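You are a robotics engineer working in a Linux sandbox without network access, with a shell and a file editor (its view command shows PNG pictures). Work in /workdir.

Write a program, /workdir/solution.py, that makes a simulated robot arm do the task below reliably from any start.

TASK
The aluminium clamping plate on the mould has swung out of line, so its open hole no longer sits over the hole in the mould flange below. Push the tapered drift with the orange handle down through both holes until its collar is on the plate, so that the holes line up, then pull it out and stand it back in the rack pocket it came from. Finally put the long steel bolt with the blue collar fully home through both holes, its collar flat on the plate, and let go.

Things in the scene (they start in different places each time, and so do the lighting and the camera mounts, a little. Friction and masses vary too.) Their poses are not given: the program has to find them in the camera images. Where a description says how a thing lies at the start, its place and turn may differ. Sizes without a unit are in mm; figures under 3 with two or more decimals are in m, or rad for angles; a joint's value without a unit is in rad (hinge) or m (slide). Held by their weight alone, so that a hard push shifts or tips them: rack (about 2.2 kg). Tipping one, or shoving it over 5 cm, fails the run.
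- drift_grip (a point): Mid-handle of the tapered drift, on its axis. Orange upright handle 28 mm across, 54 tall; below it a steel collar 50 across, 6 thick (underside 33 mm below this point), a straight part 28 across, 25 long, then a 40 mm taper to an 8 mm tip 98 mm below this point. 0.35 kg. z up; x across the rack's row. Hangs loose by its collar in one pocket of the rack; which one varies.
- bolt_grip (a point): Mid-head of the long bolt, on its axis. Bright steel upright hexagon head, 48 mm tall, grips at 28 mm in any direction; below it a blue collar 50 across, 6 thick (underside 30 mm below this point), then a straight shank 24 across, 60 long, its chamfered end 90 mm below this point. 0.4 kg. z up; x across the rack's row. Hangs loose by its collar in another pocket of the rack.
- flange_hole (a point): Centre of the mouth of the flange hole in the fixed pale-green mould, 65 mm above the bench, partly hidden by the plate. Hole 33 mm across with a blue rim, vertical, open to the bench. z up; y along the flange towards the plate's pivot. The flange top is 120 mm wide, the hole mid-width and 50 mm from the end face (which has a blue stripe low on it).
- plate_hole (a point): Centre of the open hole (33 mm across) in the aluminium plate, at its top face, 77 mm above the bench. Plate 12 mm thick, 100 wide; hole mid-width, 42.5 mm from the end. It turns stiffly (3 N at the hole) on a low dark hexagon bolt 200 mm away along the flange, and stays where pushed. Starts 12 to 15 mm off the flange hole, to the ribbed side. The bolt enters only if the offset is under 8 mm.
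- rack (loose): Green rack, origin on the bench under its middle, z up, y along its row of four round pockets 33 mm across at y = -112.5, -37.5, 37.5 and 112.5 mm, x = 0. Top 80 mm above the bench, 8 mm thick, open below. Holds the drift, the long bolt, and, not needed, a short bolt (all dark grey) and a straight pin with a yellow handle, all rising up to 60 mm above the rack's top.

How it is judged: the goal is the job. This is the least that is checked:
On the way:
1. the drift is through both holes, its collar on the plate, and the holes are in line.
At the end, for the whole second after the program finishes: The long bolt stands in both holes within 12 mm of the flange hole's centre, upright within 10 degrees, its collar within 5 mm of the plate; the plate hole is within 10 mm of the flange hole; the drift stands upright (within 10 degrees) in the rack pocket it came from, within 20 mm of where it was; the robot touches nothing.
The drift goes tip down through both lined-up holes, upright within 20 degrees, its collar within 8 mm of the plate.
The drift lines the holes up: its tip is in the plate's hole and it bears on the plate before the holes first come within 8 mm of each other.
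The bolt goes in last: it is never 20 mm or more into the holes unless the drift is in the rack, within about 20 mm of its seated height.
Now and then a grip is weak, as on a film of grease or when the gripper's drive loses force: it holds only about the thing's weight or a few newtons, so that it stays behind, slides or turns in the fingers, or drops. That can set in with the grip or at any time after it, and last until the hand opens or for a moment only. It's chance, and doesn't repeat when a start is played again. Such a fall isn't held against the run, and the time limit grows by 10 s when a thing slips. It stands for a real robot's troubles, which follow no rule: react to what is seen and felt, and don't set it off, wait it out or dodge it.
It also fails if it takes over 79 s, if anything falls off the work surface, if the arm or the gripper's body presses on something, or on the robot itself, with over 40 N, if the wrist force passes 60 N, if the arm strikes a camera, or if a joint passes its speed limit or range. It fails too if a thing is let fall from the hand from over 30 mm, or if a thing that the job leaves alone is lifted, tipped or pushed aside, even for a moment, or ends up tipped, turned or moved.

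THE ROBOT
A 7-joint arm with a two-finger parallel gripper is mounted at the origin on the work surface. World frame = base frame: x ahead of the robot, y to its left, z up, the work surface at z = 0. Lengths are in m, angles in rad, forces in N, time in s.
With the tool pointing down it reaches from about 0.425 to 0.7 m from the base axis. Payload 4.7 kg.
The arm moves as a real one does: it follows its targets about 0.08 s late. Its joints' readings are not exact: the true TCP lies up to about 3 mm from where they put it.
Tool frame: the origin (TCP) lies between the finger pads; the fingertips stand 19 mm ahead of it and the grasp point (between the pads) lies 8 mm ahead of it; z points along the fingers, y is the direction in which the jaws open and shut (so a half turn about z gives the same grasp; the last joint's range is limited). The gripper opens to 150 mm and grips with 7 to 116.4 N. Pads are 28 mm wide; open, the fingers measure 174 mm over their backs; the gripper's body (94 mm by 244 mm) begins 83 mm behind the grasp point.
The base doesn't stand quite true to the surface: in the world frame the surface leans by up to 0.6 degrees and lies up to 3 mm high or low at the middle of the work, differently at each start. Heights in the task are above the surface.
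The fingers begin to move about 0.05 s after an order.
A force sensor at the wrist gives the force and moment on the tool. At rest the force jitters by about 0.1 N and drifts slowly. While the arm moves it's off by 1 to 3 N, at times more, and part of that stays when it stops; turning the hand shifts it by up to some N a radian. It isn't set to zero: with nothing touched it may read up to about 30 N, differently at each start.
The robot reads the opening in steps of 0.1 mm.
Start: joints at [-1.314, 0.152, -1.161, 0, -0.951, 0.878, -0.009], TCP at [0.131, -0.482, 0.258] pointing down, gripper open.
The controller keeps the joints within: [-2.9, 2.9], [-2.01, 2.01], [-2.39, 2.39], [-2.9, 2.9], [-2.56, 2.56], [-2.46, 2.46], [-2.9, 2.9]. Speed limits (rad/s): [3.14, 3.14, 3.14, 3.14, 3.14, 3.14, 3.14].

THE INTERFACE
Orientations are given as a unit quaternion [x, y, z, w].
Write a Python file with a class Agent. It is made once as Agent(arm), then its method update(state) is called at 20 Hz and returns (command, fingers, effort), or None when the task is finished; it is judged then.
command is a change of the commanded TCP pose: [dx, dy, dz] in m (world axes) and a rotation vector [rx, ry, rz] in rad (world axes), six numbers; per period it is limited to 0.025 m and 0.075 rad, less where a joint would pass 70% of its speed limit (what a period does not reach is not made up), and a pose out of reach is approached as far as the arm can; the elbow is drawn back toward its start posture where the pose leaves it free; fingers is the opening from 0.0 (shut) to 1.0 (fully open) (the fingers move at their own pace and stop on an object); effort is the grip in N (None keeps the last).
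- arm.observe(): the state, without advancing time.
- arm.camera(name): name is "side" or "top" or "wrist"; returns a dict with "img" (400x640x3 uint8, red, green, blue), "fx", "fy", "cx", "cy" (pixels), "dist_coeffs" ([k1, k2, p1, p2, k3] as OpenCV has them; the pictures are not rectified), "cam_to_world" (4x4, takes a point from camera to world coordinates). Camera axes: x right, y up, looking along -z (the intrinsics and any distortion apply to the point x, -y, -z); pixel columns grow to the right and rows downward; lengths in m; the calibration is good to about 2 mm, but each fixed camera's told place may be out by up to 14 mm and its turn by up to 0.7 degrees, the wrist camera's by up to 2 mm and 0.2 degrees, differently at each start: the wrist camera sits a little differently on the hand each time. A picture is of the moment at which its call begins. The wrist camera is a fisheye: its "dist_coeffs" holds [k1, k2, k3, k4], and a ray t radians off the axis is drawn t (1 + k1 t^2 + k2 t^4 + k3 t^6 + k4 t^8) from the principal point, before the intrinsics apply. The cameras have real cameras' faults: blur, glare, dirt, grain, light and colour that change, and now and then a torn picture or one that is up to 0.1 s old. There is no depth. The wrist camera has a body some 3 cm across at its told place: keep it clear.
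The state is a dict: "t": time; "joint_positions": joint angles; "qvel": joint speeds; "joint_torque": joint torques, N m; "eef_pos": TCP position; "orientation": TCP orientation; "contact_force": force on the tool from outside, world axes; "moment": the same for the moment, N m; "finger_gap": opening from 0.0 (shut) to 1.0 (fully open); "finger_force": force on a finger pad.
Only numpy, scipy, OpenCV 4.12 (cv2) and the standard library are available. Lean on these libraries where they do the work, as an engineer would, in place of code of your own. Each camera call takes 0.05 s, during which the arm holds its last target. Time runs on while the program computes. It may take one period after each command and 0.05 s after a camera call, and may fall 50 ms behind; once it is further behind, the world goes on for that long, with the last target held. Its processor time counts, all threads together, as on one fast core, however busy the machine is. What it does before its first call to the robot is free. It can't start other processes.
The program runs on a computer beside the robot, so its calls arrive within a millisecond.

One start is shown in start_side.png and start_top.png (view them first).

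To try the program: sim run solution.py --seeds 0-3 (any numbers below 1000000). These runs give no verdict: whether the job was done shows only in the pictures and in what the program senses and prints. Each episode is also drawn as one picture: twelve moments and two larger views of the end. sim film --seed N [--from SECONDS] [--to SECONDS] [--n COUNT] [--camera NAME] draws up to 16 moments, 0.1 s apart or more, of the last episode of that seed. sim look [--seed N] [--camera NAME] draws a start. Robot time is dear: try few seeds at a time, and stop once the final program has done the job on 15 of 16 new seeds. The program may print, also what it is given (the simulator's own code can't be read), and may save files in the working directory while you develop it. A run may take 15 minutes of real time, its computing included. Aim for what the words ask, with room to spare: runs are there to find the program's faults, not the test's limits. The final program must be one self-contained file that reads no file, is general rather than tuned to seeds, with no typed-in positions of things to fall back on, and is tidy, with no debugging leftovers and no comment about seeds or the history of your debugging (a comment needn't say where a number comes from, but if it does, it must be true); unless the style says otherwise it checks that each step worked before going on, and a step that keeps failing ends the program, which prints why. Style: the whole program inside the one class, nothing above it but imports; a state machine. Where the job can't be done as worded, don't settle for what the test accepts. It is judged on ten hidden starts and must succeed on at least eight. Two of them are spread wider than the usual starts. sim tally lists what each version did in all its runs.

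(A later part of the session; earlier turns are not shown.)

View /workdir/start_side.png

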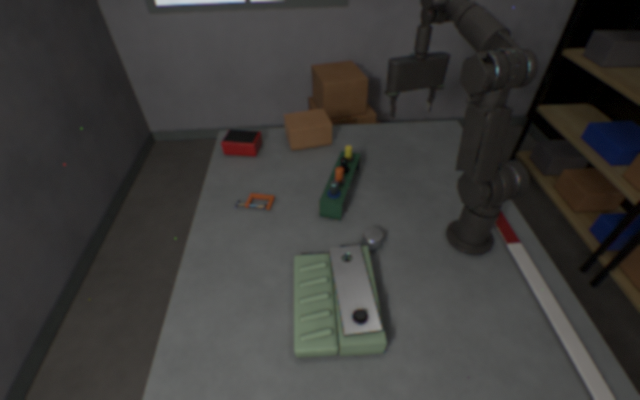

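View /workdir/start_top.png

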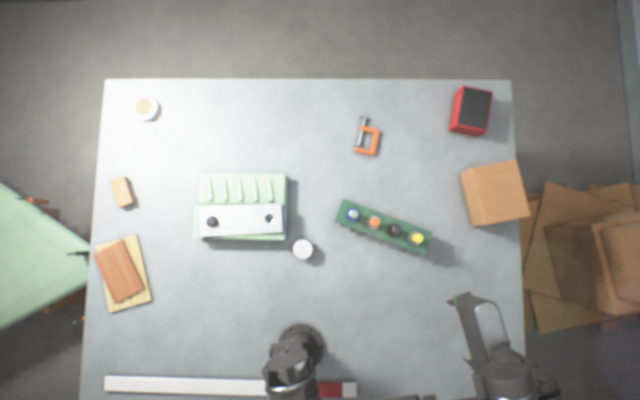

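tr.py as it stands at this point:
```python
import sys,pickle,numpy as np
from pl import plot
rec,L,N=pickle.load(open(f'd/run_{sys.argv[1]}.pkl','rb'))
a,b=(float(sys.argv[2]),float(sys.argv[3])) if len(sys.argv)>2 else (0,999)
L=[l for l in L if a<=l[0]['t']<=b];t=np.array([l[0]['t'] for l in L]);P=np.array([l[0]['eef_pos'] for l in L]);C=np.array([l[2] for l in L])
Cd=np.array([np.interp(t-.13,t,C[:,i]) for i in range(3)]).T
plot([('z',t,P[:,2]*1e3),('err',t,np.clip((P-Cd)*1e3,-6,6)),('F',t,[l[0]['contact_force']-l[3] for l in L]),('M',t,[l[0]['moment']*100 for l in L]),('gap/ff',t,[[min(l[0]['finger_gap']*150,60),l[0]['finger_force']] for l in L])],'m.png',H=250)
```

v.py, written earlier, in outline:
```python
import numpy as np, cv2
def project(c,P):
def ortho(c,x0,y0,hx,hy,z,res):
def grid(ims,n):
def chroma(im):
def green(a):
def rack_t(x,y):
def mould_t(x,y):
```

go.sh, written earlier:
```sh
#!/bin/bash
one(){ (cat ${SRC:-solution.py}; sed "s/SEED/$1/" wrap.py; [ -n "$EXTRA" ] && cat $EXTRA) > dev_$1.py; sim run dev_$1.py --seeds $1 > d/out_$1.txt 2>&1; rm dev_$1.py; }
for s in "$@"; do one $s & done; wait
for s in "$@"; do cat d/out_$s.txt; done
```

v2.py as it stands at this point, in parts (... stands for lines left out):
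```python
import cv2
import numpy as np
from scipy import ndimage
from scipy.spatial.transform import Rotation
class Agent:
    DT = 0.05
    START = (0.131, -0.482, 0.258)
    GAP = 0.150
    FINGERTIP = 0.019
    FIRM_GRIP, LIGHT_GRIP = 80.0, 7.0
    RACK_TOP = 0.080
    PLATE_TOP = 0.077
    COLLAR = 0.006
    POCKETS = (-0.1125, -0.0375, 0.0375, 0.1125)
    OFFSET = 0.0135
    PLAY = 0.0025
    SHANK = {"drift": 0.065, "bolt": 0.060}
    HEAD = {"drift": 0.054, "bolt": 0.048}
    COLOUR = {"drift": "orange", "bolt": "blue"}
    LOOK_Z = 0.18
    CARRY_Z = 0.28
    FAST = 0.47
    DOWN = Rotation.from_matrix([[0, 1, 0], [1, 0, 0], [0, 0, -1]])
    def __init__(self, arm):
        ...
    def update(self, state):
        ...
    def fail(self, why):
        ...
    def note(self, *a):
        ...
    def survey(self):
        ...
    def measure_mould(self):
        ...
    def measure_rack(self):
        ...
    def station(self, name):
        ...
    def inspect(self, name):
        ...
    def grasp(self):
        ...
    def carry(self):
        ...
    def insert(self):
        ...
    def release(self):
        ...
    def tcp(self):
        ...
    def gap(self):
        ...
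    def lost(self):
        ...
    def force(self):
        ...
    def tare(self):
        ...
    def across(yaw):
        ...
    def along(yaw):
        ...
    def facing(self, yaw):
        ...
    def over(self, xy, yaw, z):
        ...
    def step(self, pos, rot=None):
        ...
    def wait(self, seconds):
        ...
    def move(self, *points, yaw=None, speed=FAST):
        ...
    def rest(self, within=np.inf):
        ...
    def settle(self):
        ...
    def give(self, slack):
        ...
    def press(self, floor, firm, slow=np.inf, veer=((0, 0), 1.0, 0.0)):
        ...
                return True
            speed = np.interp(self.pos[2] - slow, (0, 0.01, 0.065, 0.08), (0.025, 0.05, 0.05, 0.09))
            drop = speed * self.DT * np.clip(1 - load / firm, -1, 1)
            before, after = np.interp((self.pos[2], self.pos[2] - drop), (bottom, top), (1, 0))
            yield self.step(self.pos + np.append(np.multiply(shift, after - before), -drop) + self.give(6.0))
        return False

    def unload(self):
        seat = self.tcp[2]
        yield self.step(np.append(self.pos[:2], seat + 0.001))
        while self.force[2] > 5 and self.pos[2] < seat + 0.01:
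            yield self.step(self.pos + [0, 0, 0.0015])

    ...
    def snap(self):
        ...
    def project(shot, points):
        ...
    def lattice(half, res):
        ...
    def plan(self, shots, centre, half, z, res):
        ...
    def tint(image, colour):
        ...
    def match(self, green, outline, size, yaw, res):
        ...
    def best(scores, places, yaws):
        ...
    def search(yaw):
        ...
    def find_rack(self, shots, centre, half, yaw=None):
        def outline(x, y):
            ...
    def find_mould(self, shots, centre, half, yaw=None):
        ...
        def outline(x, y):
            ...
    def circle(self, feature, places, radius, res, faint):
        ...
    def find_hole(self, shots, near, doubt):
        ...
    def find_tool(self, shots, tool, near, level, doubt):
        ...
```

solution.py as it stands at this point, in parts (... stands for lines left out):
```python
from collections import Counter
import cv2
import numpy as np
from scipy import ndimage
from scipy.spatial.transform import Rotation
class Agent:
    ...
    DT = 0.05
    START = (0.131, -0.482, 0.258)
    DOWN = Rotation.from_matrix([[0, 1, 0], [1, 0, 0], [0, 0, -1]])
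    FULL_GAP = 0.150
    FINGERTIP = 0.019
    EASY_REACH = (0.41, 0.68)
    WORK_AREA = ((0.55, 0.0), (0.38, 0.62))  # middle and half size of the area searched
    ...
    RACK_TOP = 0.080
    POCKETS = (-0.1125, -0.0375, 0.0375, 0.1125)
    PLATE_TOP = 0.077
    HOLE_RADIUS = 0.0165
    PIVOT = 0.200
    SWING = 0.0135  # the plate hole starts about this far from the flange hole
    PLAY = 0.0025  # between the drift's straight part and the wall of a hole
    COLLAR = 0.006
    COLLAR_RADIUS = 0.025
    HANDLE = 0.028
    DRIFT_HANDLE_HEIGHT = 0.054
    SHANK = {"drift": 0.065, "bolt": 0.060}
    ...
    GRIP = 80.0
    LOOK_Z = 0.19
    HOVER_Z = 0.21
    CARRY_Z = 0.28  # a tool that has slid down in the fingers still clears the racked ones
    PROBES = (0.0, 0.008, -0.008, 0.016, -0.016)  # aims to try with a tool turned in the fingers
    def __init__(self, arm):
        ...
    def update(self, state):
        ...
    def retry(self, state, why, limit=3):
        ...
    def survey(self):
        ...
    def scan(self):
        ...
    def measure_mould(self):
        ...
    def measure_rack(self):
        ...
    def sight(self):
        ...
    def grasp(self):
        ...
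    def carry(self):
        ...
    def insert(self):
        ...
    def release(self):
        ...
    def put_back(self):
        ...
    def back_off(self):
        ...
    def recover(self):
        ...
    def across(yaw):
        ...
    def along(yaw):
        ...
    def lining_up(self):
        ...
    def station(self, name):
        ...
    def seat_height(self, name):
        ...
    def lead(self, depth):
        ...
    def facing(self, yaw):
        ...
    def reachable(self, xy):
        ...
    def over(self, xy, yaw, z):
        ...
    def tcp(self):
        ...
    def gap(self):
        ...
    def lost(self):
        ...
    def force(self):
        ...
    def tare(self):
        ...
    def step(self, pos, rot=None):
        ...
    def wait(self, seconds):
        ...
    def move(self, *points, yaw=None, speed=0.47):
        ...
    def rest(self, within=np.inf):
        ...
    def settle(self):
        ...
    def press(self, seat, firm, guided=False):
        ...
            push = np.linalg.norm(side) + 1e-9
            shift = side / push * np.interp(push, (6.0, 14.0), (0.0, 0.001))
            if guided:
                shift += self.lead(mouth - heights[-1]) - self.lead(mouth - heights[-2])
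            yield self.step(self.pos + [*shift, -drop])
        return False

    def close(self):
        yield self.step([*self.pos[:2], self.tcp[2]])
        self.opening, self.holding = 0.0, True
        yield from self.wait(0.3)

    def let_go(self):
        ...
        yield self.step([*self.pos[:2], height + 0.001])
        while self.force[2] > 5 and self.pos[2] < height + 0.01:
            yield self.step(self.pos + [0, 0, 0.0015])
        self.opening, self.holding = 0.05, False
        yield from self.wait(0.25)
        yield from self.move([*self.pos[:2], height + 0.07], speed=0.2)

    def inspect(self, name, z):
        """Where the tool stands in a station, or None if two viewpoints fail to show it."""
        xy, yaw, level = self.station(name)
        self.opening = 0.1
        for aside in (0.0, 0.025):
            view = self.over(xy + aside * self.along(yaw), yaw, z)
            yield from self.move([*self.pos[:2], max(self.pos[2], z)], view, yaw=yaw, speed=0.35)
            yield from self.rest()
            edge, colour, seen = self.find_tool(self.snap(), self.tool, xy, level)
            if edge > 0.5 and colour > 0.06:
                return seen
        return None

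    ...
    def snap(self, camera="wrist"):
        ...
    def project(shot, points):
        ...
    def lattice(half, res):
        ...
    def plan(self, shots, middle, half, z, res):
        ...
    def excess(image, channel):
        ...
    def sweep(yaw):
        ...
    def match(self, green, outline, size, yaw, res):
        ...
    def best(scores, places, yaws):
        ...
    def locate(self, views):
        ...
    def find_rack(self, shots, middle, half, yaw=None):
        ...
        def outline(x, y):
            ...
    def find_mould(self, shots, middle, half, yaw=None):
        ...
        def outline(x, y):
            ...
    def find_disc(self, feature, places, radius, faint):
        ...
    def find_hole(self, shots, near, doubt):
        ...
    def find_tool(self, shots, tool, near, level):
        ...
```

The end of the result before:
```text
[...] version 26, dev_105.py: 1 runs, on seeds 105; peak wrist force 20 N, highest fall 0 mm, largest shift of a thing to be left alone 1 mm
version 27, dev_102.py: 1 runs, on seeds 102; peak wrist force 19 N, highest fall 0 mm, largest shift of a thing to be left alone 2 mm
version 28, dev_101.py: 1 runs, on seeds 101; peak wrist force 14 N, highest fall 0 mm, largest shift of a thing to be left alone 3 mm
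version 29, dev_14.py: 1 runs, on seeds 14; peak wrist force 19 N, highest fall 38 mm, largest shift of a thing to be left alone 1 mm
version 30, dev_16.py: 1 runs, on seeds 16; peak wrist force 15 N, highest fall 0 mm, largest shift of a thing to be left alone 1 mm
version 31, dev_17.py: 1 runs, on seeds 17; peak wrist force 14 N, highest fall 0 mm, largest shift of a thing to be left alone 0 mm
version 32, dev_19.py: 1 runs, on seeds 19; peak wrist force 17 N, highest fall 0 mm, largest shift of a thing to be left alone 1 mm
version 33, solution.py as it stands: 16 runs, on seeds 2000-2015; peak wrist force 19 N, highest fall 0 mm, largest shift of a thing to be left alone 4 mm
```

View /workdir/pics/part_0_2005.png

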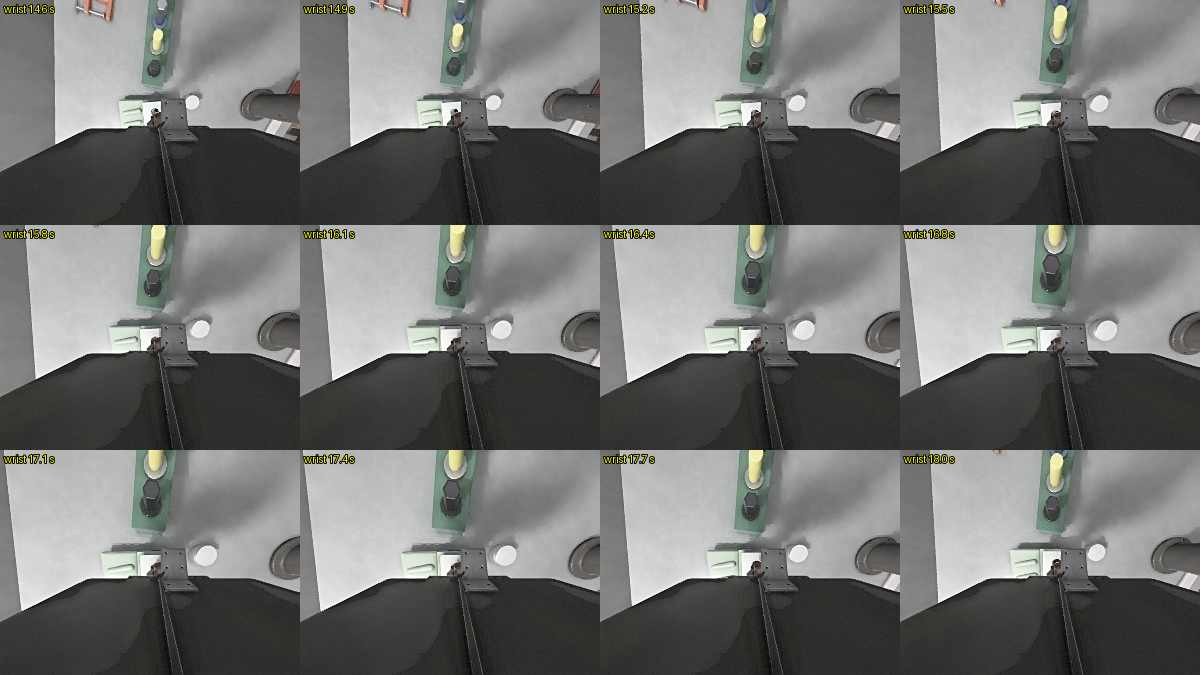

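```bash
cd /workdir; cat > sh.py <<'E'
from solution import *
import pickle,sys
np.set_printoptions(precision=1,suppress=True,linewidth=170)
A=Agent(None)
for s in sys.argv[1:]:
    rec,L,N=pickle.load(open(f'd/run_{s}.pkl','rb'))
    G={}
    for r in rec:
        if r[1]=='wrist' and r[0]!='survey': G.setdefault((r[3]['t'],r[0]),[]).append(r[2])
    n=[a for t,a in N if a[0]=='rack'][-1];rk,yaw=n[2],n[3]
    print('seed',s,[ (a[0],int(np.argmax(a[1][4:]))) for t,a in N if a[0] in('drift','bolt')])
    for (t,st),sh in G.items():
        cam=sh[0]['cam_to_world'][:2,3]
        if np.linalg.norm(cam-rk)>.16: continue
        out=[]
        for p in A.POCKETS:
            c=rk+p*A.along(yaw)
            if not -.1<(c-cam)@A.along(yaw)<.08: out.append('      -        ');continue
            im,pl=A.plan(sh,c,.04,.084,.0005);e,xy=A.find_disc(-A.excess(im,1),pl,.025,.01)
            out.append('%.2f %4.1f %4.1f '%(e,*((xy-c)*1e3@np.c_[A.across(yaw),A.along(yaw)])))
        print('%5.1f %-13s'%(t,st),'|'.join(out))
    for i,l in enumerate(L):
        if l[1]=='grasp' and l[0]['finger_force']>40 and L[i-1][0]['finger_force']<=40:
            for k in L[i-3:i+4]: print('   %.2f'%k[0]['t'],(k[0]['eef_pos']-l[2])*1e3,k[0]['contact_force']-k[3],round(k[0]['finger_gap']*150,1))
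E
python3 sh.py 101 103 100
```

```text
seed 101 [('drift', 2), ('bolt', 0)]
  6.4 measure_rack        -        |0.63  0.8 -0.7 |0.77  0.7 -1.2 |      -        
  7.7 sight               -        |0.65  0.7 -1.2 |0.80  1.0 -0.2 |0.65  1.0 -0.2 
 24.8 release             -        |0.63 -0.1 -0.5 |0.80 -1.8  1.0 |0.65  0.5 -0.1 
 26.5 sight         0.92  0.5 -0.1 |0.63  0.2  1.0 |      -        |      -        
   10.66 [ 0.5 -0.1 -0. ] [-0.9  0.3 11.5] 40.0
   10.71 [ 0.5 -0.1 -0. ] [-0.8  0.2 10.8] 40.0
   10.76 [ 2.5 -0.1 -0.1] [ 1.6  1.2 10.5] 35.3
   10.81 [2.2 0.4 0.1] [-0.1 -1.4  7. ] 27.1
   10.86 [2.2 0.5 0.1] [-0.3  0.3 13.7] 27.0
   10.91 [2.2 0.5 0.1] [-0.7  1.1 12.9] 27.0
   10.96 [2.2 0.5 0.1] [-0.8  1.  11.5] 27.0
   29.66 [ 0.4 -0.5  0. ] [-0.9  0.5 10.3] 40.0
   29.71 [ 0.4 -0.5 -0. ] [-1.   0.2 10.9] 40.0
   29.76 [ 2.2 -0.8 -0. ] [ 1.3  1.7 11.7] 35.3
   29.81 [ 2.1 -0.4  0.2] [1.  0.2 4.8] 27.1
   29.86 [ 2.  -0.7  0.1] [-0.3 -0.2 11.6] 27.0
   29.91 [ 2.  -0.7  0.1] [-0.8  0.6 12.8] 27.0
   29.96 [ 2.  -0.7  0.1] [-1.1  0.4 12.5] 27.0
seed 103 [('drift', 3), ('bolt', 1)]
  6.4 measure_rack        -        |0.84 -0.3 -2.0 |0.67 -0.3 -2.0 |0.74  0.1 -1.5 
  7.6 sight               -        |      -        |0.65 -0.3 -2.5 |0.76 -0.9 -1.6 
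 24.4 release             -        |      -        |0.64 -1.3 -2.1 |0.76 -3.9 -1.8 
 25.8 sight         0.59 -1.4 -1.1 |0.91 -0.8 -2.1 |0.64 -1.4 -1.1 |      -        
   10.52 [ 0.5 -0.1  0. ] [-1.  -0.1 11.8] 40.0
   10.57 [ 0.5 -0.1  0. ] [-0.8  0.2 12.1] 40.0
   10.62 [ 2.5 -0.3  0. ] [ 0.8  0.4 12.2] 35.3
   10.67 [ 2.5 -0.2  0.1] [ 1.5 -0.4  7.4] 27.1
   10.72 [ 2.5 -0.2  0.1] [ 0.1  0.  11.9] 27.0
   10.77 [ 2.5 -0.2  0.1] [-0.1 -0.  12.6] 27.0
   10.82 [ 2.5 -0.2  0.1] [-0.2 -0.1 12.7] 27.0
   28.77 [ 0.4 -0.4 -0. ] [-0.5 -0.2  8.8] 40.0
   28.82 [ 0.4 -0.4 -0. ] [-0.7 -0.2  8.4] 40.0
   28.87 [ 2.2 -0.9 -0. ] [ 2.9 -0.6  7.8] 35.3
   28.92 [ 1.6 -0.3  0.1] [-0.7 -0.7  4.5] 27.1
   28.97 [ 1.6 -0.2  0.1] [-0.5 -0.3  9.7] 27.0
   29.02 [ 1.6 -0.2  0.1] [-0.5 -0.3  9.1] 27.0
   29.07 [ 1.6 -0.2  0.1] [-0.6 -0.2  8.4] 27.0
seed 100 [('drift', 2), ('bolt', 3)]
  5.9 measure_rack        -        |0.75 -2.1 -0.1 |0.80 -1.2 -1.3 |      -        
  7.4 sight               -        |0.63 -2.1 -0.1 |0.81 -1.2 -0.8 |0.73 -0.9  0.7 
 26.3 release             -        |0.62 -2.0  0.3 |0.81 -1.6 -0.2 |0.74 -1.0  0.2 
 27.3 sight               -        |      -        |0.68 -1.6 -0.2 |0.92 -1.2 -0.8 
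   11.51 [ 0.2 -0.7  0. ] [ 0.4 -0.1  7.8] 40.0
   11.56 [ 0.2 -0.7 -0. ] [ 0.4 -0.   8.6] 40.0
   11.61 [-0.7 -0.6  0.1] [ 0.6 -0.6  8.4] 35.3
   11.66 [-0.4 -1.2  0.2] [ 0.6 -0.1 11.4] 27.1
   11.71 [-0.4 -1.3  0.2] [ 0.6  0.4 10.4] 27.0
   11.76 [-0.4 -1.3  0.2] [ 0.5 -0.3 10.1] 27.0
   11.81 [-0.4 -1.3  0.2] [ 0.5  0.3 10.2] 27.0
   31.11 [ 0.4 -0.1 -0. ] [-0.4 -0.2  7.9] 40.0
   31.16 [ 0.4 -0.1 -0. ] [-0.3 -0.2  8.3] 40.0
   31.21 [-0.2 -0.2  0. ] [-3.8 -0.4  9.1] 35.3
   31.26 [ 2.1 -0.6  0.2] [ 1.7 -2.3 10.5] 27.1
   31.31 [ 2.2 -0.3  0.2] [ 0.4 -1.5 10.1] 27.0
   31.36 [ 2.2 -0.4  0.2] [ 1.2 -0.3  9.6] 27.0
   31.41 [ 2.2 -0.4  0.2] [ 0.7 -0.4  9.1] 27.0
```

```bash
cd /workdir; cp solution.py v4.py; python3 - <<'E'
s=open('solution.py').read()
a=s.index("    def close(self)");b=s.index("    def inspect(self")
s=s[:a]+'''    def unload(self, weight=0.0):
        """Stop pressing on the collar, so that moving fingers do not drag it and jolt the rack.

        Joint friction holds the arm until it is ordered several mm up, so the order is taken back
        as soon as the load has gone.
        """
        height = self.tcp[2]
        yield self.step([*self.pos[:2], height + 0.001])
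        while self.force[2] > weight + 3.0 and self.pos[2] < height + 0.01:
            yield self.step(self.pos + [0, 0, 0.001])
        yield self.step([*self.pos[:2], height + 0.001])

    def shift_fingers(self, opening):
        """Move the fingers slowly to an opening."""
        for self.opening in np.linspace(self.gap, opening, 7)[1:]:
            yield np.zeros(6)

    def close(self):
        yield from self.unload()
        yield from self.shift_fingers(self.HANDLE - 0.002)
        self.opening, self.holding = 0.0, True
        yield from self.wait(0.25)

    def let_go(self):
        """Open the fingers and rise clear of the handle."""
        self.holding = False
        yield from self.unload()
        yield from self.shift_fingers(self.HANDLE + 0.014)
        yield from self.wait(0.1)
        yield from self.move(self.pos + [0, 0, 0.07], speed=0.2)

'''+s[b:]
s=s.replace("def unload(self, weight=0.0)","def unload(self)").replace("weight + 3.0","3.0")
s=s.replace('''        for self.opening in np.linspace(self.gap, opening, 7)[1:]:
''','''        for gap in np.linspace(self.gap, opening, 7)[1:]:
            self.opening = gap
''')
open('solution.py','w').write(s)
E
./go.sh 101 103 | cut -c1-140; sim tally | tail -2; python3 -c "
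import pickle,numpy as np
np.set_printoptions(precision=1,suppress=True,linewidth=170)
rec,L,N=pickle.load(open('d/run_101.pkl','rb'))
for i,l in enumerate(L):
  if (l[1]=='grasp' and L[i+1][1]!='grasp'): R=L[i-24:i+1]
  elif (l[1]=='release' and L[i-1][1]!='release'): R=L[i:i+20]
  else: continue
  print()
  for k in R: print(k[1],'%.2f'%k[0]['t'],(k[0]['eef_pos']-R[0][0]['eef_pos'])*1e3,round((k[2][2]-R[0][0]['eef_pos'][2])*1e3,1),k[0]['contact_force']-k[3],round(k[0]['finger_gap']*150,1),round(k[0]['finger_force']))
"
```

```text
seed 101: ran (41.37 s, 0.27 s of it while the program computed)
  peaks (forces smoothed over 0.04 s; joint_speed as a share of its limit): {'wrist_N': 13.62, 'joint_speed': 0.26}
  printed:
    The drift is through both holes, its collar on the plate, at 17.3 s.
    The drift stands in the rack, 1.6 mm from where it was aimed.
    The bolt stands in the hole, 3.0 mm from where it was aimed.
    Done.
seed 101 drawn, picture: /workdir/pics/film_52_101.png
1 run
seed 103: ran (40.24 s, 0.24 s of it while the program computed)
  peaks (forces smoothed over 0.04 s; joint_speed as a share of its limit): {'wrist_N': 15.8, 'joint_speed': 0.26}
  printed:
    The drift is through both holes, its collar on the plate, at 16.7 s.
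    The drift stands in the rack, 2.5 mm from where it was aimed.
    The bolt stands in the hole, 3.5 mm from where it was aimed.
    Done.
seed 103 drawn, picture: /workdir/pics/film_53_103.png
1 run
version 35, dev_103.py: 1 runs, on seeds 103; peak wrist force 16 N, highest fall 0 mm, largest shift of a thing to be left alone 3 mm
The program as it stands hasn't run.

grasp 10.37 [0. 0. 0.] -2.5 [0.1 0.  0.2] 40.0 0
grasp 10.42 [-0.   0.  -1.3] -3.7 [0.1 0.  0.3] 40.0 0
grasp 10.47 [-0.   0.  -2.5] -4.9 [-0.4 -0.2  0.3] 40.0 0
grasp 10.52 [ 0.   0.  -3.3] -4.9 [-0.4  0.3  7. ] 40.0 4
grasp 10.57 [ 0.   0.  -3.4] -4.3 [-1.1  0.2 10.2] 40.0 6
grasp 10.62 [ 0.  -0.  -3.3] -2.3 [-1.1  0.2  9. ] 40.0 5
grasp 10.67 [-0.  -0.  -3.4] -1.3 [-0.7  0.4  9.6] 40.0 5
grasp 10.72 [ 0.  -0.  -3.4] -0.3 [-0.9  0.2  9.7] 40.0 5
grasp 10.77 [ 0.  -0.  -3.3] 0.7 [-0.8  0.1  9.4] 40.0 5
grasp 10.82 [-0.  -0.  -3.3] 1.7 [-0.6  0.1  9.1] 40.0 5
grasp 10.87 [-0.  -0.  -3.3] 2.7 [-0.7  0.1  9.4] 40.0 5
grasp 10.92 [-0.  -0.  -3.3] 3.7 [-0.6  0.1  9.2] 40.0 5
grasp 10.97 [-0.  -0.  -3.3] 4.7 [-0.3  0.1  6.1] 40.0 3
grasp 11.02 [-0.  -0.  -3.1] -2.3 [ 0.7 -0.3  2.5] 40.0 1
grasp 11.07 [-0.2  0.1 -3.1] -2.3 [ 0.7 -0.4  1.2] 40.0 1
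grasp 11.12 [-0.2  0.1 -3.1] -2.3 [ 0.6 -0.1  2. ] 40.0 1
grasp 11.17 [ 0.3  0.1 -3.1] -2.3 [0.9 0.4 1.6] 38.4 1
grasp 11.22 [ 0.5  0.1 -3.1] -2.3 [0.4 0.1 1. ] 36.4 0
grasp 11.27 [ 0.6  0.1 -3.1] -2.3 [ 0.4 -0.2  1.2] 34.3 0
grasp 11.32 [ 0.5  0.2 -3.1] -2.3 [ 0.  -0.1  1.2] 31.9 0
grasp 11.37 [ 0.2  0.1 -3.2] -2.3 [-1.   0.4  3.6] 29.6 3
grasp 11.42 [-0.5  0.  -3.1] -2.3 [-0.5  0.9  3. ] 27.5 27
grasp 11.47 [-0.5  0.  -3.1] -2.3 [-0.7  0.3  2.6] 27.0 80
grasp 11.52 [-0.5  0.  -3.1] -2.3 [-0.8  0.3  2.9] 27.0 80
grasp 11.57 [-0.5  0.  -3.1] -2.3 [-0.6  0.6  2.9] 27.0 80

release 23.17 [0. 0. 0.] 1.0 [-1.  -0.3  9. ] 27.0 80
release 23.22 [-0.  0. -0.] 2.0 [-0.9 -0.1  9.4] 27.0 80
release 23.27 [ 0.  0. -0.] 3.0 [-1.  -0.1  9.5] 27.0 80
release 23.32 [-0. -0. -0.] 4.0 [-1.  -0.2  9.5] 27.0 80
release 23.37 [-0.  0.  0.] 5.0 [-0.5 -0.3  9.3] 27.0 80
release 23.42 [-0.  0. -0.] 6.0 [-0.6 -0.3  9. ] 27.0 80
release 23.47 [-0.  0.  0.] 7.0 [-0.7 -0.2  9.2] 27.0 80
release 23.52 [0. 0. 0.] 8.0 [-0.4 -0.4  7. ] 27.0 80
release 23.57 [0.  0.  0.1] 1.0 [ 0.5 -0.5  2.9] 27.0 80
release 23.62 [-0.7  0.2  0.1] 1.0 [-0.6  0.   2.5] 27.0 80
release 23.67 [-0.8  0.3  0.1] 1.0 [-0.5  0.   3.2] 27.0 80
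release 23.72 [-0.9  0.3  0.2] 1.0 [-0.5 -0.6  3.7] 28.6 0
release 23.77 [-0.6  0.2  0.4] 1.0 [-0.4  0.2  3.9] 30.8 0
release 23.82 [-0.1  0.   0.2] 1.0 [-0.3 -0.3  3.3] 33.1 0
release 23.87 [0.  0.  0.3] 1.0 [-0.2 -0.1  3.5] 35.5 0
release 23.92 [ 0.1 -0.   0.3] 1.0 [ 0.2 -0.3  3.5] 38.1 0
release 23.97 [-0.1  0.   0.2] 1.0 [-0.6 -0.2  3.3] 40.6 0
release 24.02 [0.1 0.  0.3] 1.4 [ 0.  -0.1  3.6] 41.5 0
release 24.07 [0.  0.  0.3] 3.0 [-0.3 -0.2  3.6] 41.8 0
release 24.12 [-0.   0.   0.2] 6.7 [-0.1 -0.1  3.3] 42.0 0

grasp 29.92 [0. 0. 0.] -2.5 [-0.8  0.2  0.7] 40.0 0
grasp 29.97 [-0.   0.  -1.3] -3.7 [-0.6  0.  -0. ] 40.0 0
grasp 30.02 [-0.1  0.1 -2.5] -4.8 [-0.6  0.1  1. ] 40.0 1
grasp 30.07 [-0.   0.  -2.5] -5.1 [-0.4  0.1  5.2] 40.0 2
grasp 30.12 [-0.   0.  -2.8] -1.8 [-0.8  0.3 11. ] 40.0 5
grasp 30.17 [-0.   0.  -2.7] -0.8 [-1.   0.1 11.2] 40.0 5
grasp 30.22 [-0.   0.  -2.7] 0.2 [-0.9  0.2 10.5] 40.0 5
grasp 30.27 [-0.   0.  -2.7] 1.2 [-0.9  0.2 10.9] 40.0 5
grasp 30.32 [-0.   0.  -2.7] 2.2 [-0.7 -0.1 10.7] 40.0 5
grasp 30.37 [-0.   0.  -2.7] 3.2 [-0.7  0.1 10.6] 40.0 5
grasp 30.42 [-0.   0.  -2.7] 4.2 [-0.7 -0.   8.6] 40.0 4
grasp 30.47 [-0.   0.  -2.6] 5.2 [-0.5 -0.1  5.8] 40.0 3
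grasp 30.52 [-0.1  0.  -2.5] 6.2 [ 0.1 -0.3  3.2] 40.0 2
grasp 30.57 [-0.3  0.2 -2.4] -1.8 [ 0.9 -0.7  0.6] 40.0 0
grasp 30.62 [-1.4  0.9 -2.2] -1.8 [-0.6  0.8  1.1] 40.0 0
grasp 30.67 [-1.8  1.1 -2.2] -1.8 [-0.7  0.3  0.8] 40.0 0
grasp 30.72 [-1.1  0.8 -2.2] -1.8 [-0.7 -0.4 -0.1] 38.4 0
grasp 30.77 [-0.4  0.4 -2.2] -1.8 [-0.1 -0.2  0.5] 36.4 0
grasp 30.82 [ 0.   0.  -2.3] -1.8 [ 0.  -0.   0.5] 34.3 0
grasp 30.87 [ 0.2 -0.1 -2.2] -1.8 [-0.1 -0.   0.4] 31.9 0
grasp 30.92 [ 0.3 -0.1 -2.2] -1.8 [-0.2 -0.3  0.5] 29.6 0
grasp 30.97 [ 0.3 -0.1 -2.2] -1.8 [-0.3  0.1  0. ] 27.5 28
grasp 31.02 [ 0.4 -0.1 -2.2] -1.8 [-0.6  0.1  0.8] 27.0 80
grasp 31.07 [ 0.4 -0.1 -2.2] -1.8 [-0.5  0.2  0.6] 27.0 80
grasp 31.12 [ 0.4 -0.1 -2.2] -1.8 [-0.6  0.4  0.8] 27.0 80

release 37.22 [0. 0. 0.] 1.0 [-0.5 -0.4  9.1] 27.0 80
release 37.27 [-0.  0. -0.] 2.0 [-0.7 -0.3  9.4] 27.0 80
release 37.32 [-0. -0. -0.] 3.0 [-0.5 -0.5  9.6] 27.0 80
release 37.37 [-0. -0. -0.] 4.0 [-0.5 -0.4  9.5] 27.0 80
release 37.42 [-0. -0. -0.] 5.0 [-0.2 -0.4  9.3] 27.0 80
release 37.47 [-0. -0. -0.] 6.0 [-0.2 -0.4  9.3] 27.0 80
release 37.52 [0. 0. 0.] 7.0 [-0.2 -0.4  7.4] 27.0 80
release 37.57 [0.  0.  0.1] 8.0 [ 0.1 -0.3  4.4] 27.0 80
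release 37.62 [-0.3 -0.   0.2] 1.0 [ 2.   0.6 -0.4] 27.0 80
release 37.67 [-1.7 -0.2  0.6] 1.0 [-0.2 -0.4 -0.5] 27.0 80
release 37.72 [-2.6 -0.4  0.8] 1.0 [-0.5 -0.2  0.5] 27.0 80
release 37.77 [-2.7 -0.5  0.6] 1.0 [-0.5 -0.2  3.3] 28.6 0
release 37.82 [-2.2 -0.3  1.4] 1.0 [-0.2  0.3  4.9] 30.8 0
release 37.87 [-0.9 -0.1  1.5] 1.0 [ 0.2 -0.1  5.2] 33.1 0
release 37.92 [0.1 0.1 0.7] 1.0 [ 0.4 -0.1  3.1] 35.5 0
release 37.97 [1.  0.2 1. ] 1.0 [0.7 0.3 4.5] 38.1 0
release 38.02 [1.4 0.3 1.4] 1.0 [-0.   0.1  5.7] 40.6 0
release 38.07 [1.3 0.3 0.8] 1.4 [0.7 0.2 4. ] 41.5 0
release 38.12 [0.9 0.2 0.7] 3.0 [-0.  -0.2  3.7] 41.8 0
release 38.17 [1.  0.2 1.1] 6.7 [0.3 0.1 5. ] 42.0 0
```

```bash
cd /workdir; sim tally | tail -4; cat > idle.py <<'E'
import numpy as np
class Agent:
    def __init__(s,arm): pass
    def update(s,st): return None if st['t']>39 else (np.zeros(6),1.0,None)
E
sim run idle.py --seeds 103; sim tally | tail -2
```

```text
version 33, solution.py: 16 runs, on seeds 2000-2015; peak wrist force 19 N, highest fall 0 mm, largest shift of a thing to be left alone 4 mm
version 34, dev_101.py: 1 runs, on seeds 101; peak wrist force 14 N, highest fall 0 mm, largest shift of a thing to be left alone 2 mm
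version 35, dev_103.py: 1 runs, on seeds 103; peak wrist force 16 N, highest fall 0 mm, largest shift of a thing to be left alone 3 mm
The program as it stands hasn't run.
seed 103: ran (40.35 s)
  peaks (forces smoothed over 0.04 s; joint_speed as a share of its limit): {'wrist_N': 4.16, 'joint_speed': 0.01}
seed 103 drawn, picture: /workdir/pics/film_54_103.png
1 run
version 36, idle.py: 1 runs, on seeds 103; peak wrist force 4 N, highest fall 0 mm, largest shift of a thing to be left alone 0 mm
The program as it stands hasn't run.
```

```bash
cd /workdir; python3 tr.py 103 7 33; cat > sh2.py <<'E'
from solution import *
from v import grid
import pickle,sys
A=Agent(None)
rec,L,N=pickle.load(open(f'd/run_{sys.argv[1]}.pkl','rb'))
G={}
for r in rec:
    if r[1]=='wrist' and r[0]!='survey': G.setdefault((r[3]['t'],r[0]),[]).append(r[2])
K=list(G);print(K)
sc,rk,yaw=A.find_rack(G[K[2]],G[K[2]][0]['cam_to_world'][:2,3],.22,0.1);print(sc,rk,yaw)
o=[]
for k in K[2:6]:
    x,y=np.mgrid[-.06:.06:.0003,-.2:.2:.0003];P=np.dstack([rk-x[...,None]*A.across(yaw)-y[...,None]*A.along(yaw),x*0+.082])
    im=np.median([cv2.remap(s['img'],A.project(s,P),None,cv2.INTER_CUBIC) for s in G[k]],0)[...,::-1]
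    im=np.clip(im*170/np.median(im),0,255).astype(np.uint8);im[[67,200,333],::4]=(0,0,255)
    for p in A.POCKETS: cv2.circle(im,(int((.2-p)/.0003),200),83,(0,0,255))
    o.append(im)
cv2.imwrite('m2.png',grid(o,1))
E
python3 sh2.py 103
```

View /workdir/m.png

View /workdir/m2.png

```text
[(3.4417, 'measure_mould'), (4.7917, 'measure_mould'), (6.5417, 'measure_rack'), (7.6417, 'sight'), (25.3417, 'release'), (26.7417, 'sight'), (38.7917, 'release')]
0.922916 [ 0.4561332  -0.20876878] -0.05707963267948965
```

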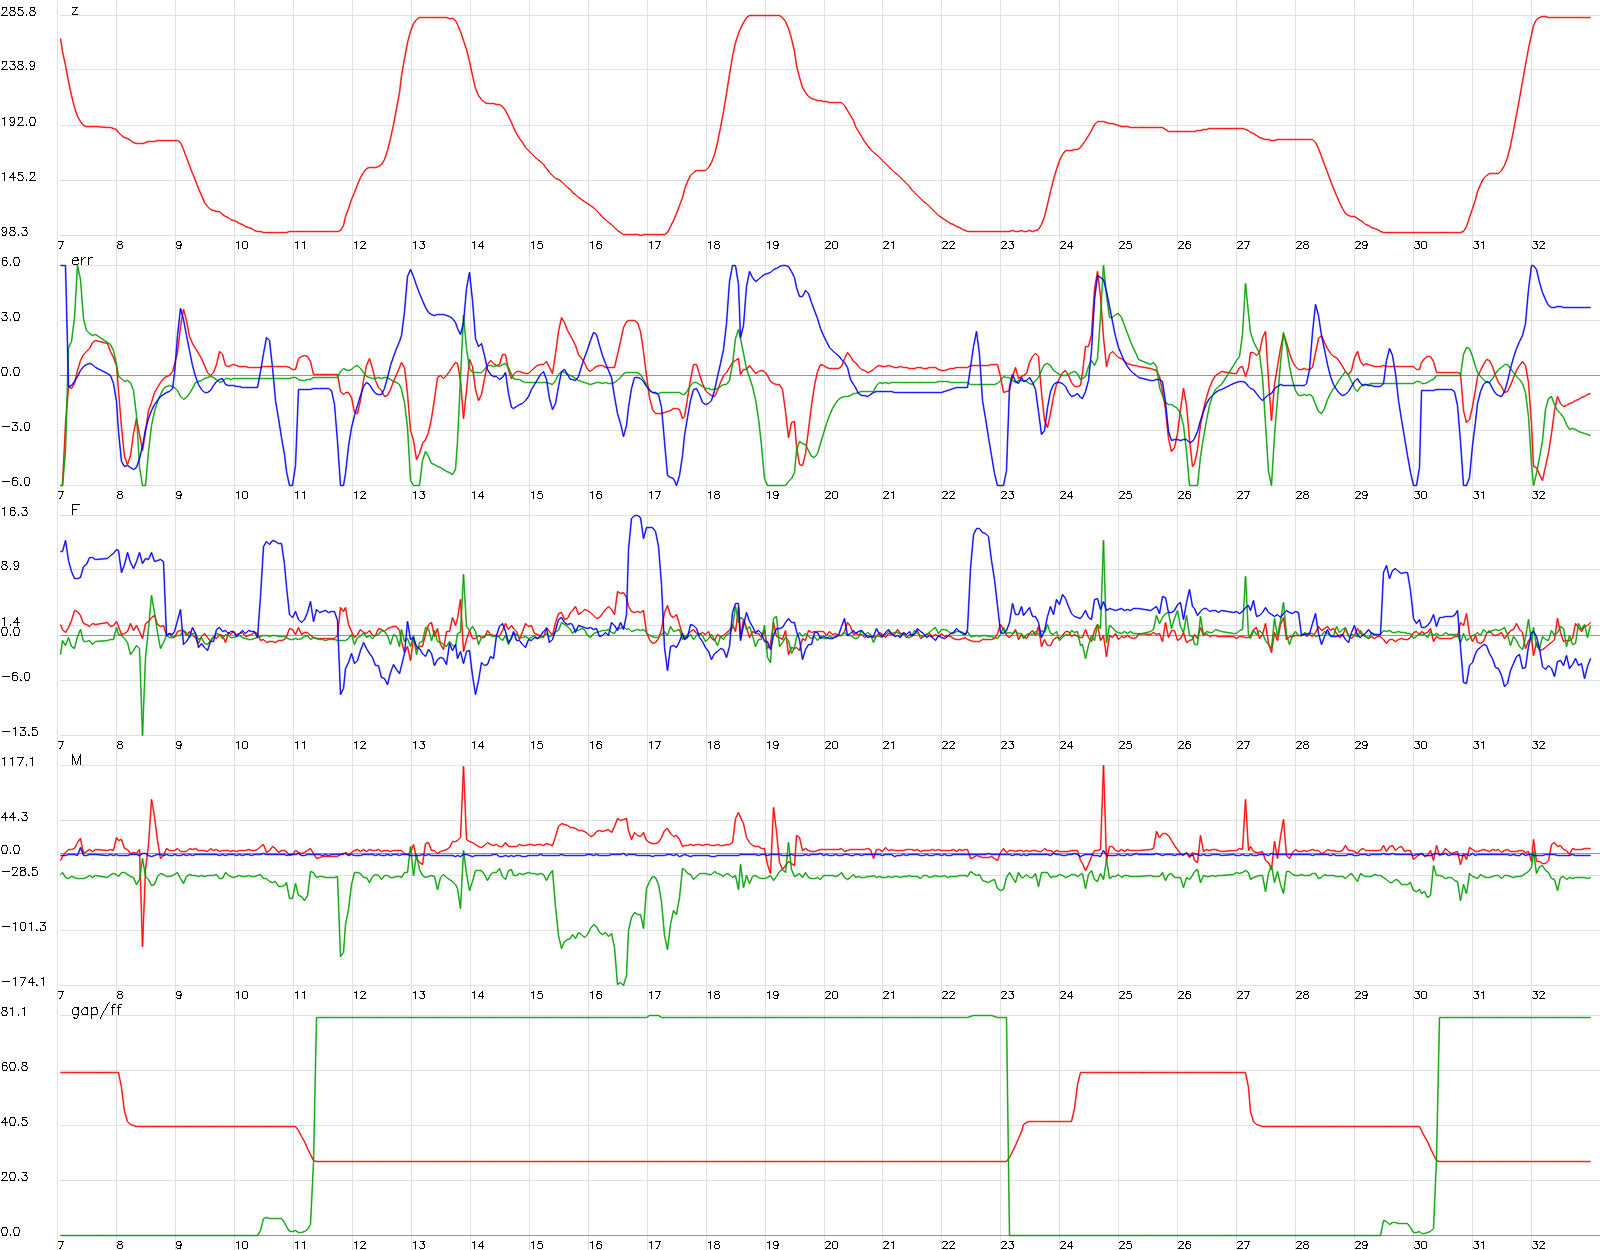

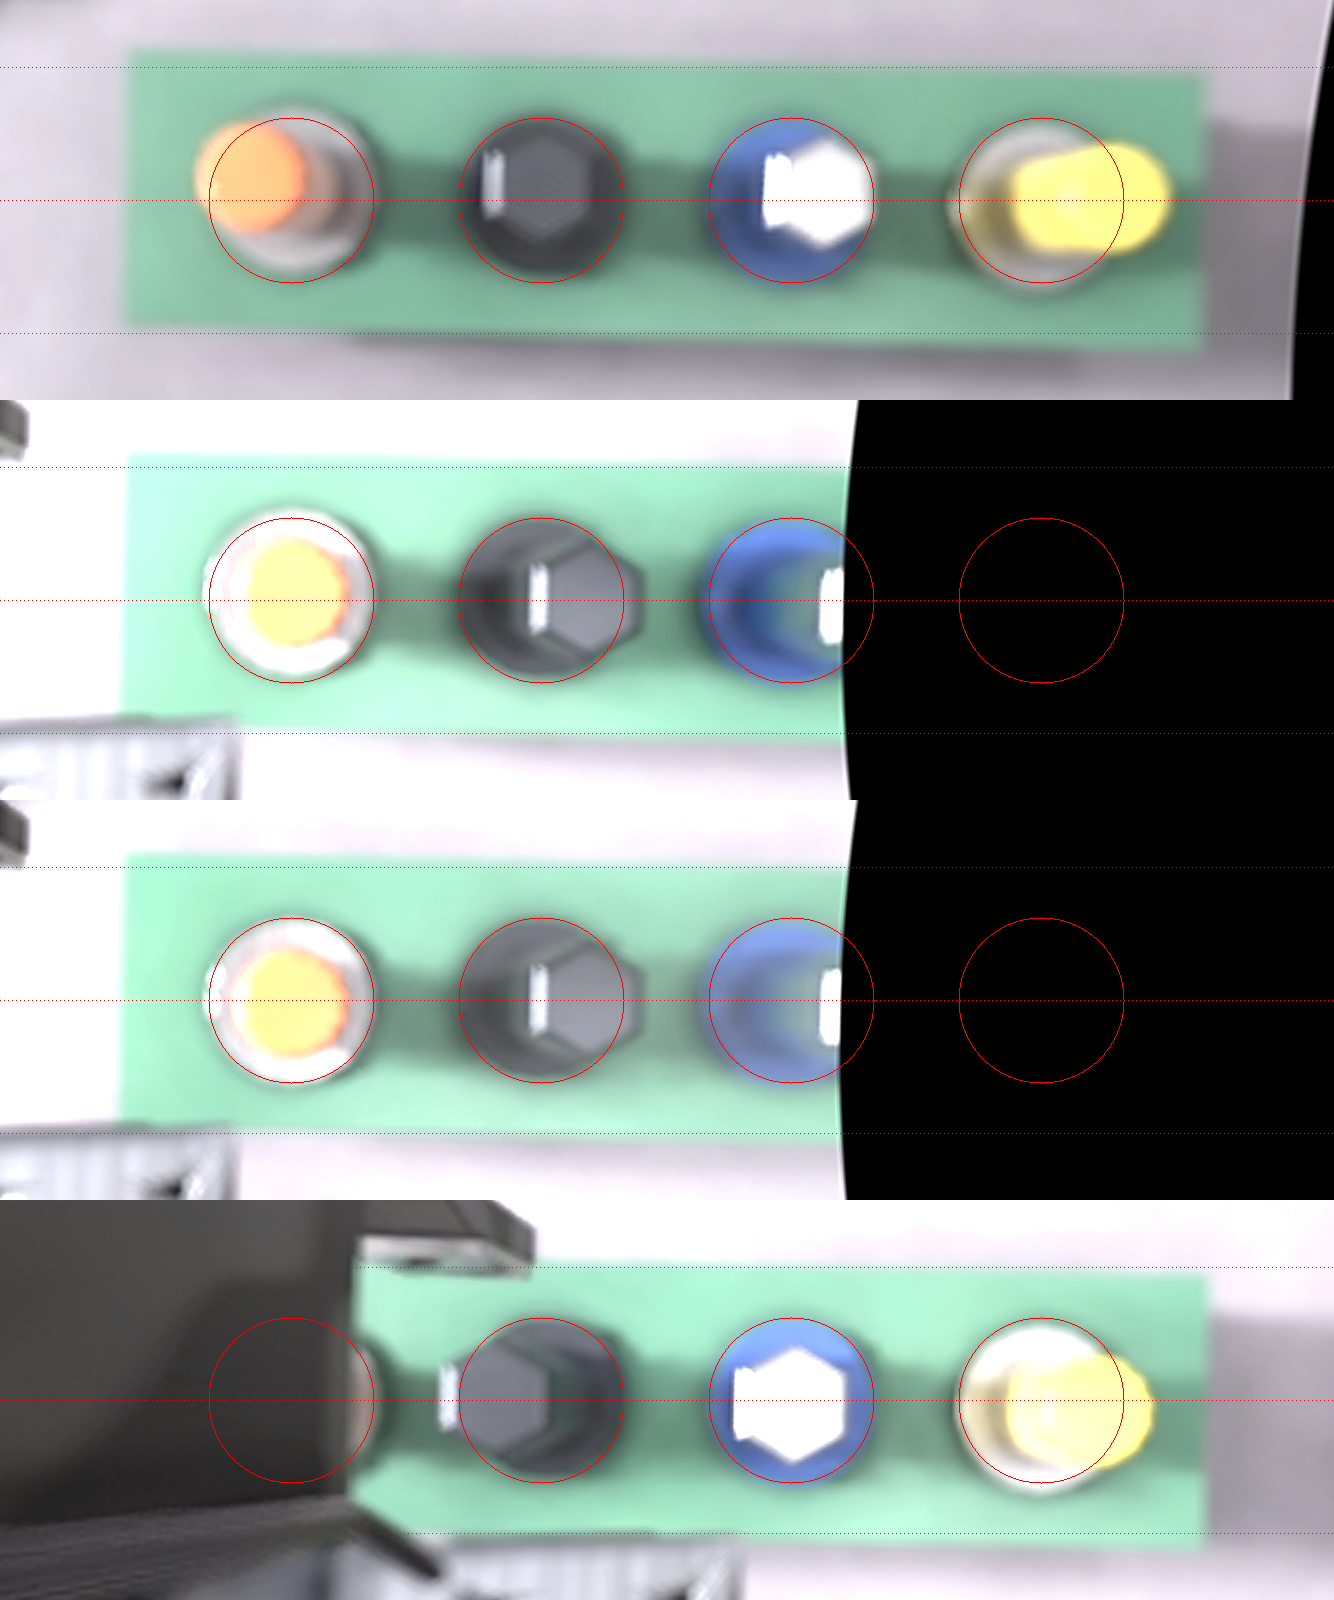

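```bash
cd /workdir; for s in 100 102 105 106 107; do echo -n "$s: "; grep " tool " d/out_$s.txt | sed -n 2p; done; python3 -c "
import pickle,numpy as np
from solution import *
A=Agent(None)
for s in (102,):
  pass
"; sim tally | head -14 | cut -c1-160
```

```text
100:     26.31 tool 0.9127 0.5226485 [ 0.632  -0.2751] [-0.0005  0.0005]
102:     23.62 tool 0.8959 0.523303 [ 0.4829 -0.0351] [-0.002   0.0005]
105:     25.93 tool 0.9073 0.440346 [ 0.4419 -0.3153] [-0.001   0.0005]
106:     24.30 tool 0.9147 0.5646733 [ 0.6709 -0.0453] [-0.001   0.0005]
107:     23.21 tool 0.9166 0.5187748 [ 0.5161 -0.1003] [ 0.    -0.001]
versions 1-24: 27 runs
version 25, dev_107.py: 1 runs, on seeds 107; peak wrist force 18 N, highest fall 0 mm, largest shift of a thing to be left alone 1 mm
version 26, dev_105.py: 1 runs, on seeds 105; peak wrist force 20 N, highest fall 0 mm, largest shift of a thing to be left alone 1 mm
version 27, dev_102.py: 1 runs, on seeds 102; peak wrist force 19 N, highest fall 0 mm, largest shift of a thing to be left alone 2 mm
version 28, dev_101.py: 1 runs, on seeds 101; peak wrist force 14 N, highest fall 0 mm, largest shift of a thing to be left alone 3 mm
version 29, dev_14.py: 1 runs, on seeds 14; peak wrist force 19 N, highest fall 38 mm, largest shift of a thing to be left alone 1 mm
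version 30, dev_16.py: 1 runs, on seeds 16; peak wrist force 15 N, highest fall 0 mm, largest shift of a thing to be left alone 1 mm
version 31, dev_17.py: 1 runs, on seeds 17; peak wrist force 14 N, highest fall 0 mm, largest shift of a thing to be left alone 0 mm
version 32, dev_19.py: 1 runs, on seeds 19; peak wrist force 17 N, highest fall 0 mm, largest shift of a thing to be left alone 1 mm
version 33, solution.py: 16 runs, on seeds 2000-2015; peak wrist force 19 N, highest fall 0 mm, largest shift of a thing to be left alone 4 mm
version 34, dev_101.py: 1 runs, on seeds 101; peak wrist force 14 N, highest fall 0 mm, largest shift of a thing to be left alone 2 mm
version 35, dev_103.py: 1 runs, on seeds 103; peak wrist force 16 N, highest fall 0 mm, largest shift of a thing to be left alone 3 mm
version 36, idle.py: 1 runs, on seeds 103; peak wrist force 4 N, highest fall 0 mm, largest shift of a thing to be left alone 0 mm
The program as it stands hasn't run.
```

```bash
cd /workdir; cp v4.py solution.py; mkdir -p dev; for f in *.py *.sh *.txt o1 o2 o3 o4 m.png m2.png d; do [ "$f" != solution.py ] && mv "$f" dev/; done; rm -rf __pycache__; ls; sim tally | grep -i "stands"; grep -nE "seed|debug|open\(|note" solution.py; head -9 solution.py
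```

```text
dev
pics
solution.py
start_side.png
start_top.png
version 33, solution.py as it stands: 16 runs, on seeds 2000-2015; peak wrist force 19 N, highest fall 0 mm, largest shift of a thing to be left alone 4 mm
from collections import Counter

import cv2
import numpy as np
from scipy import ndimage
from scipy.spatial.transform import Rotation


class Agent:
```

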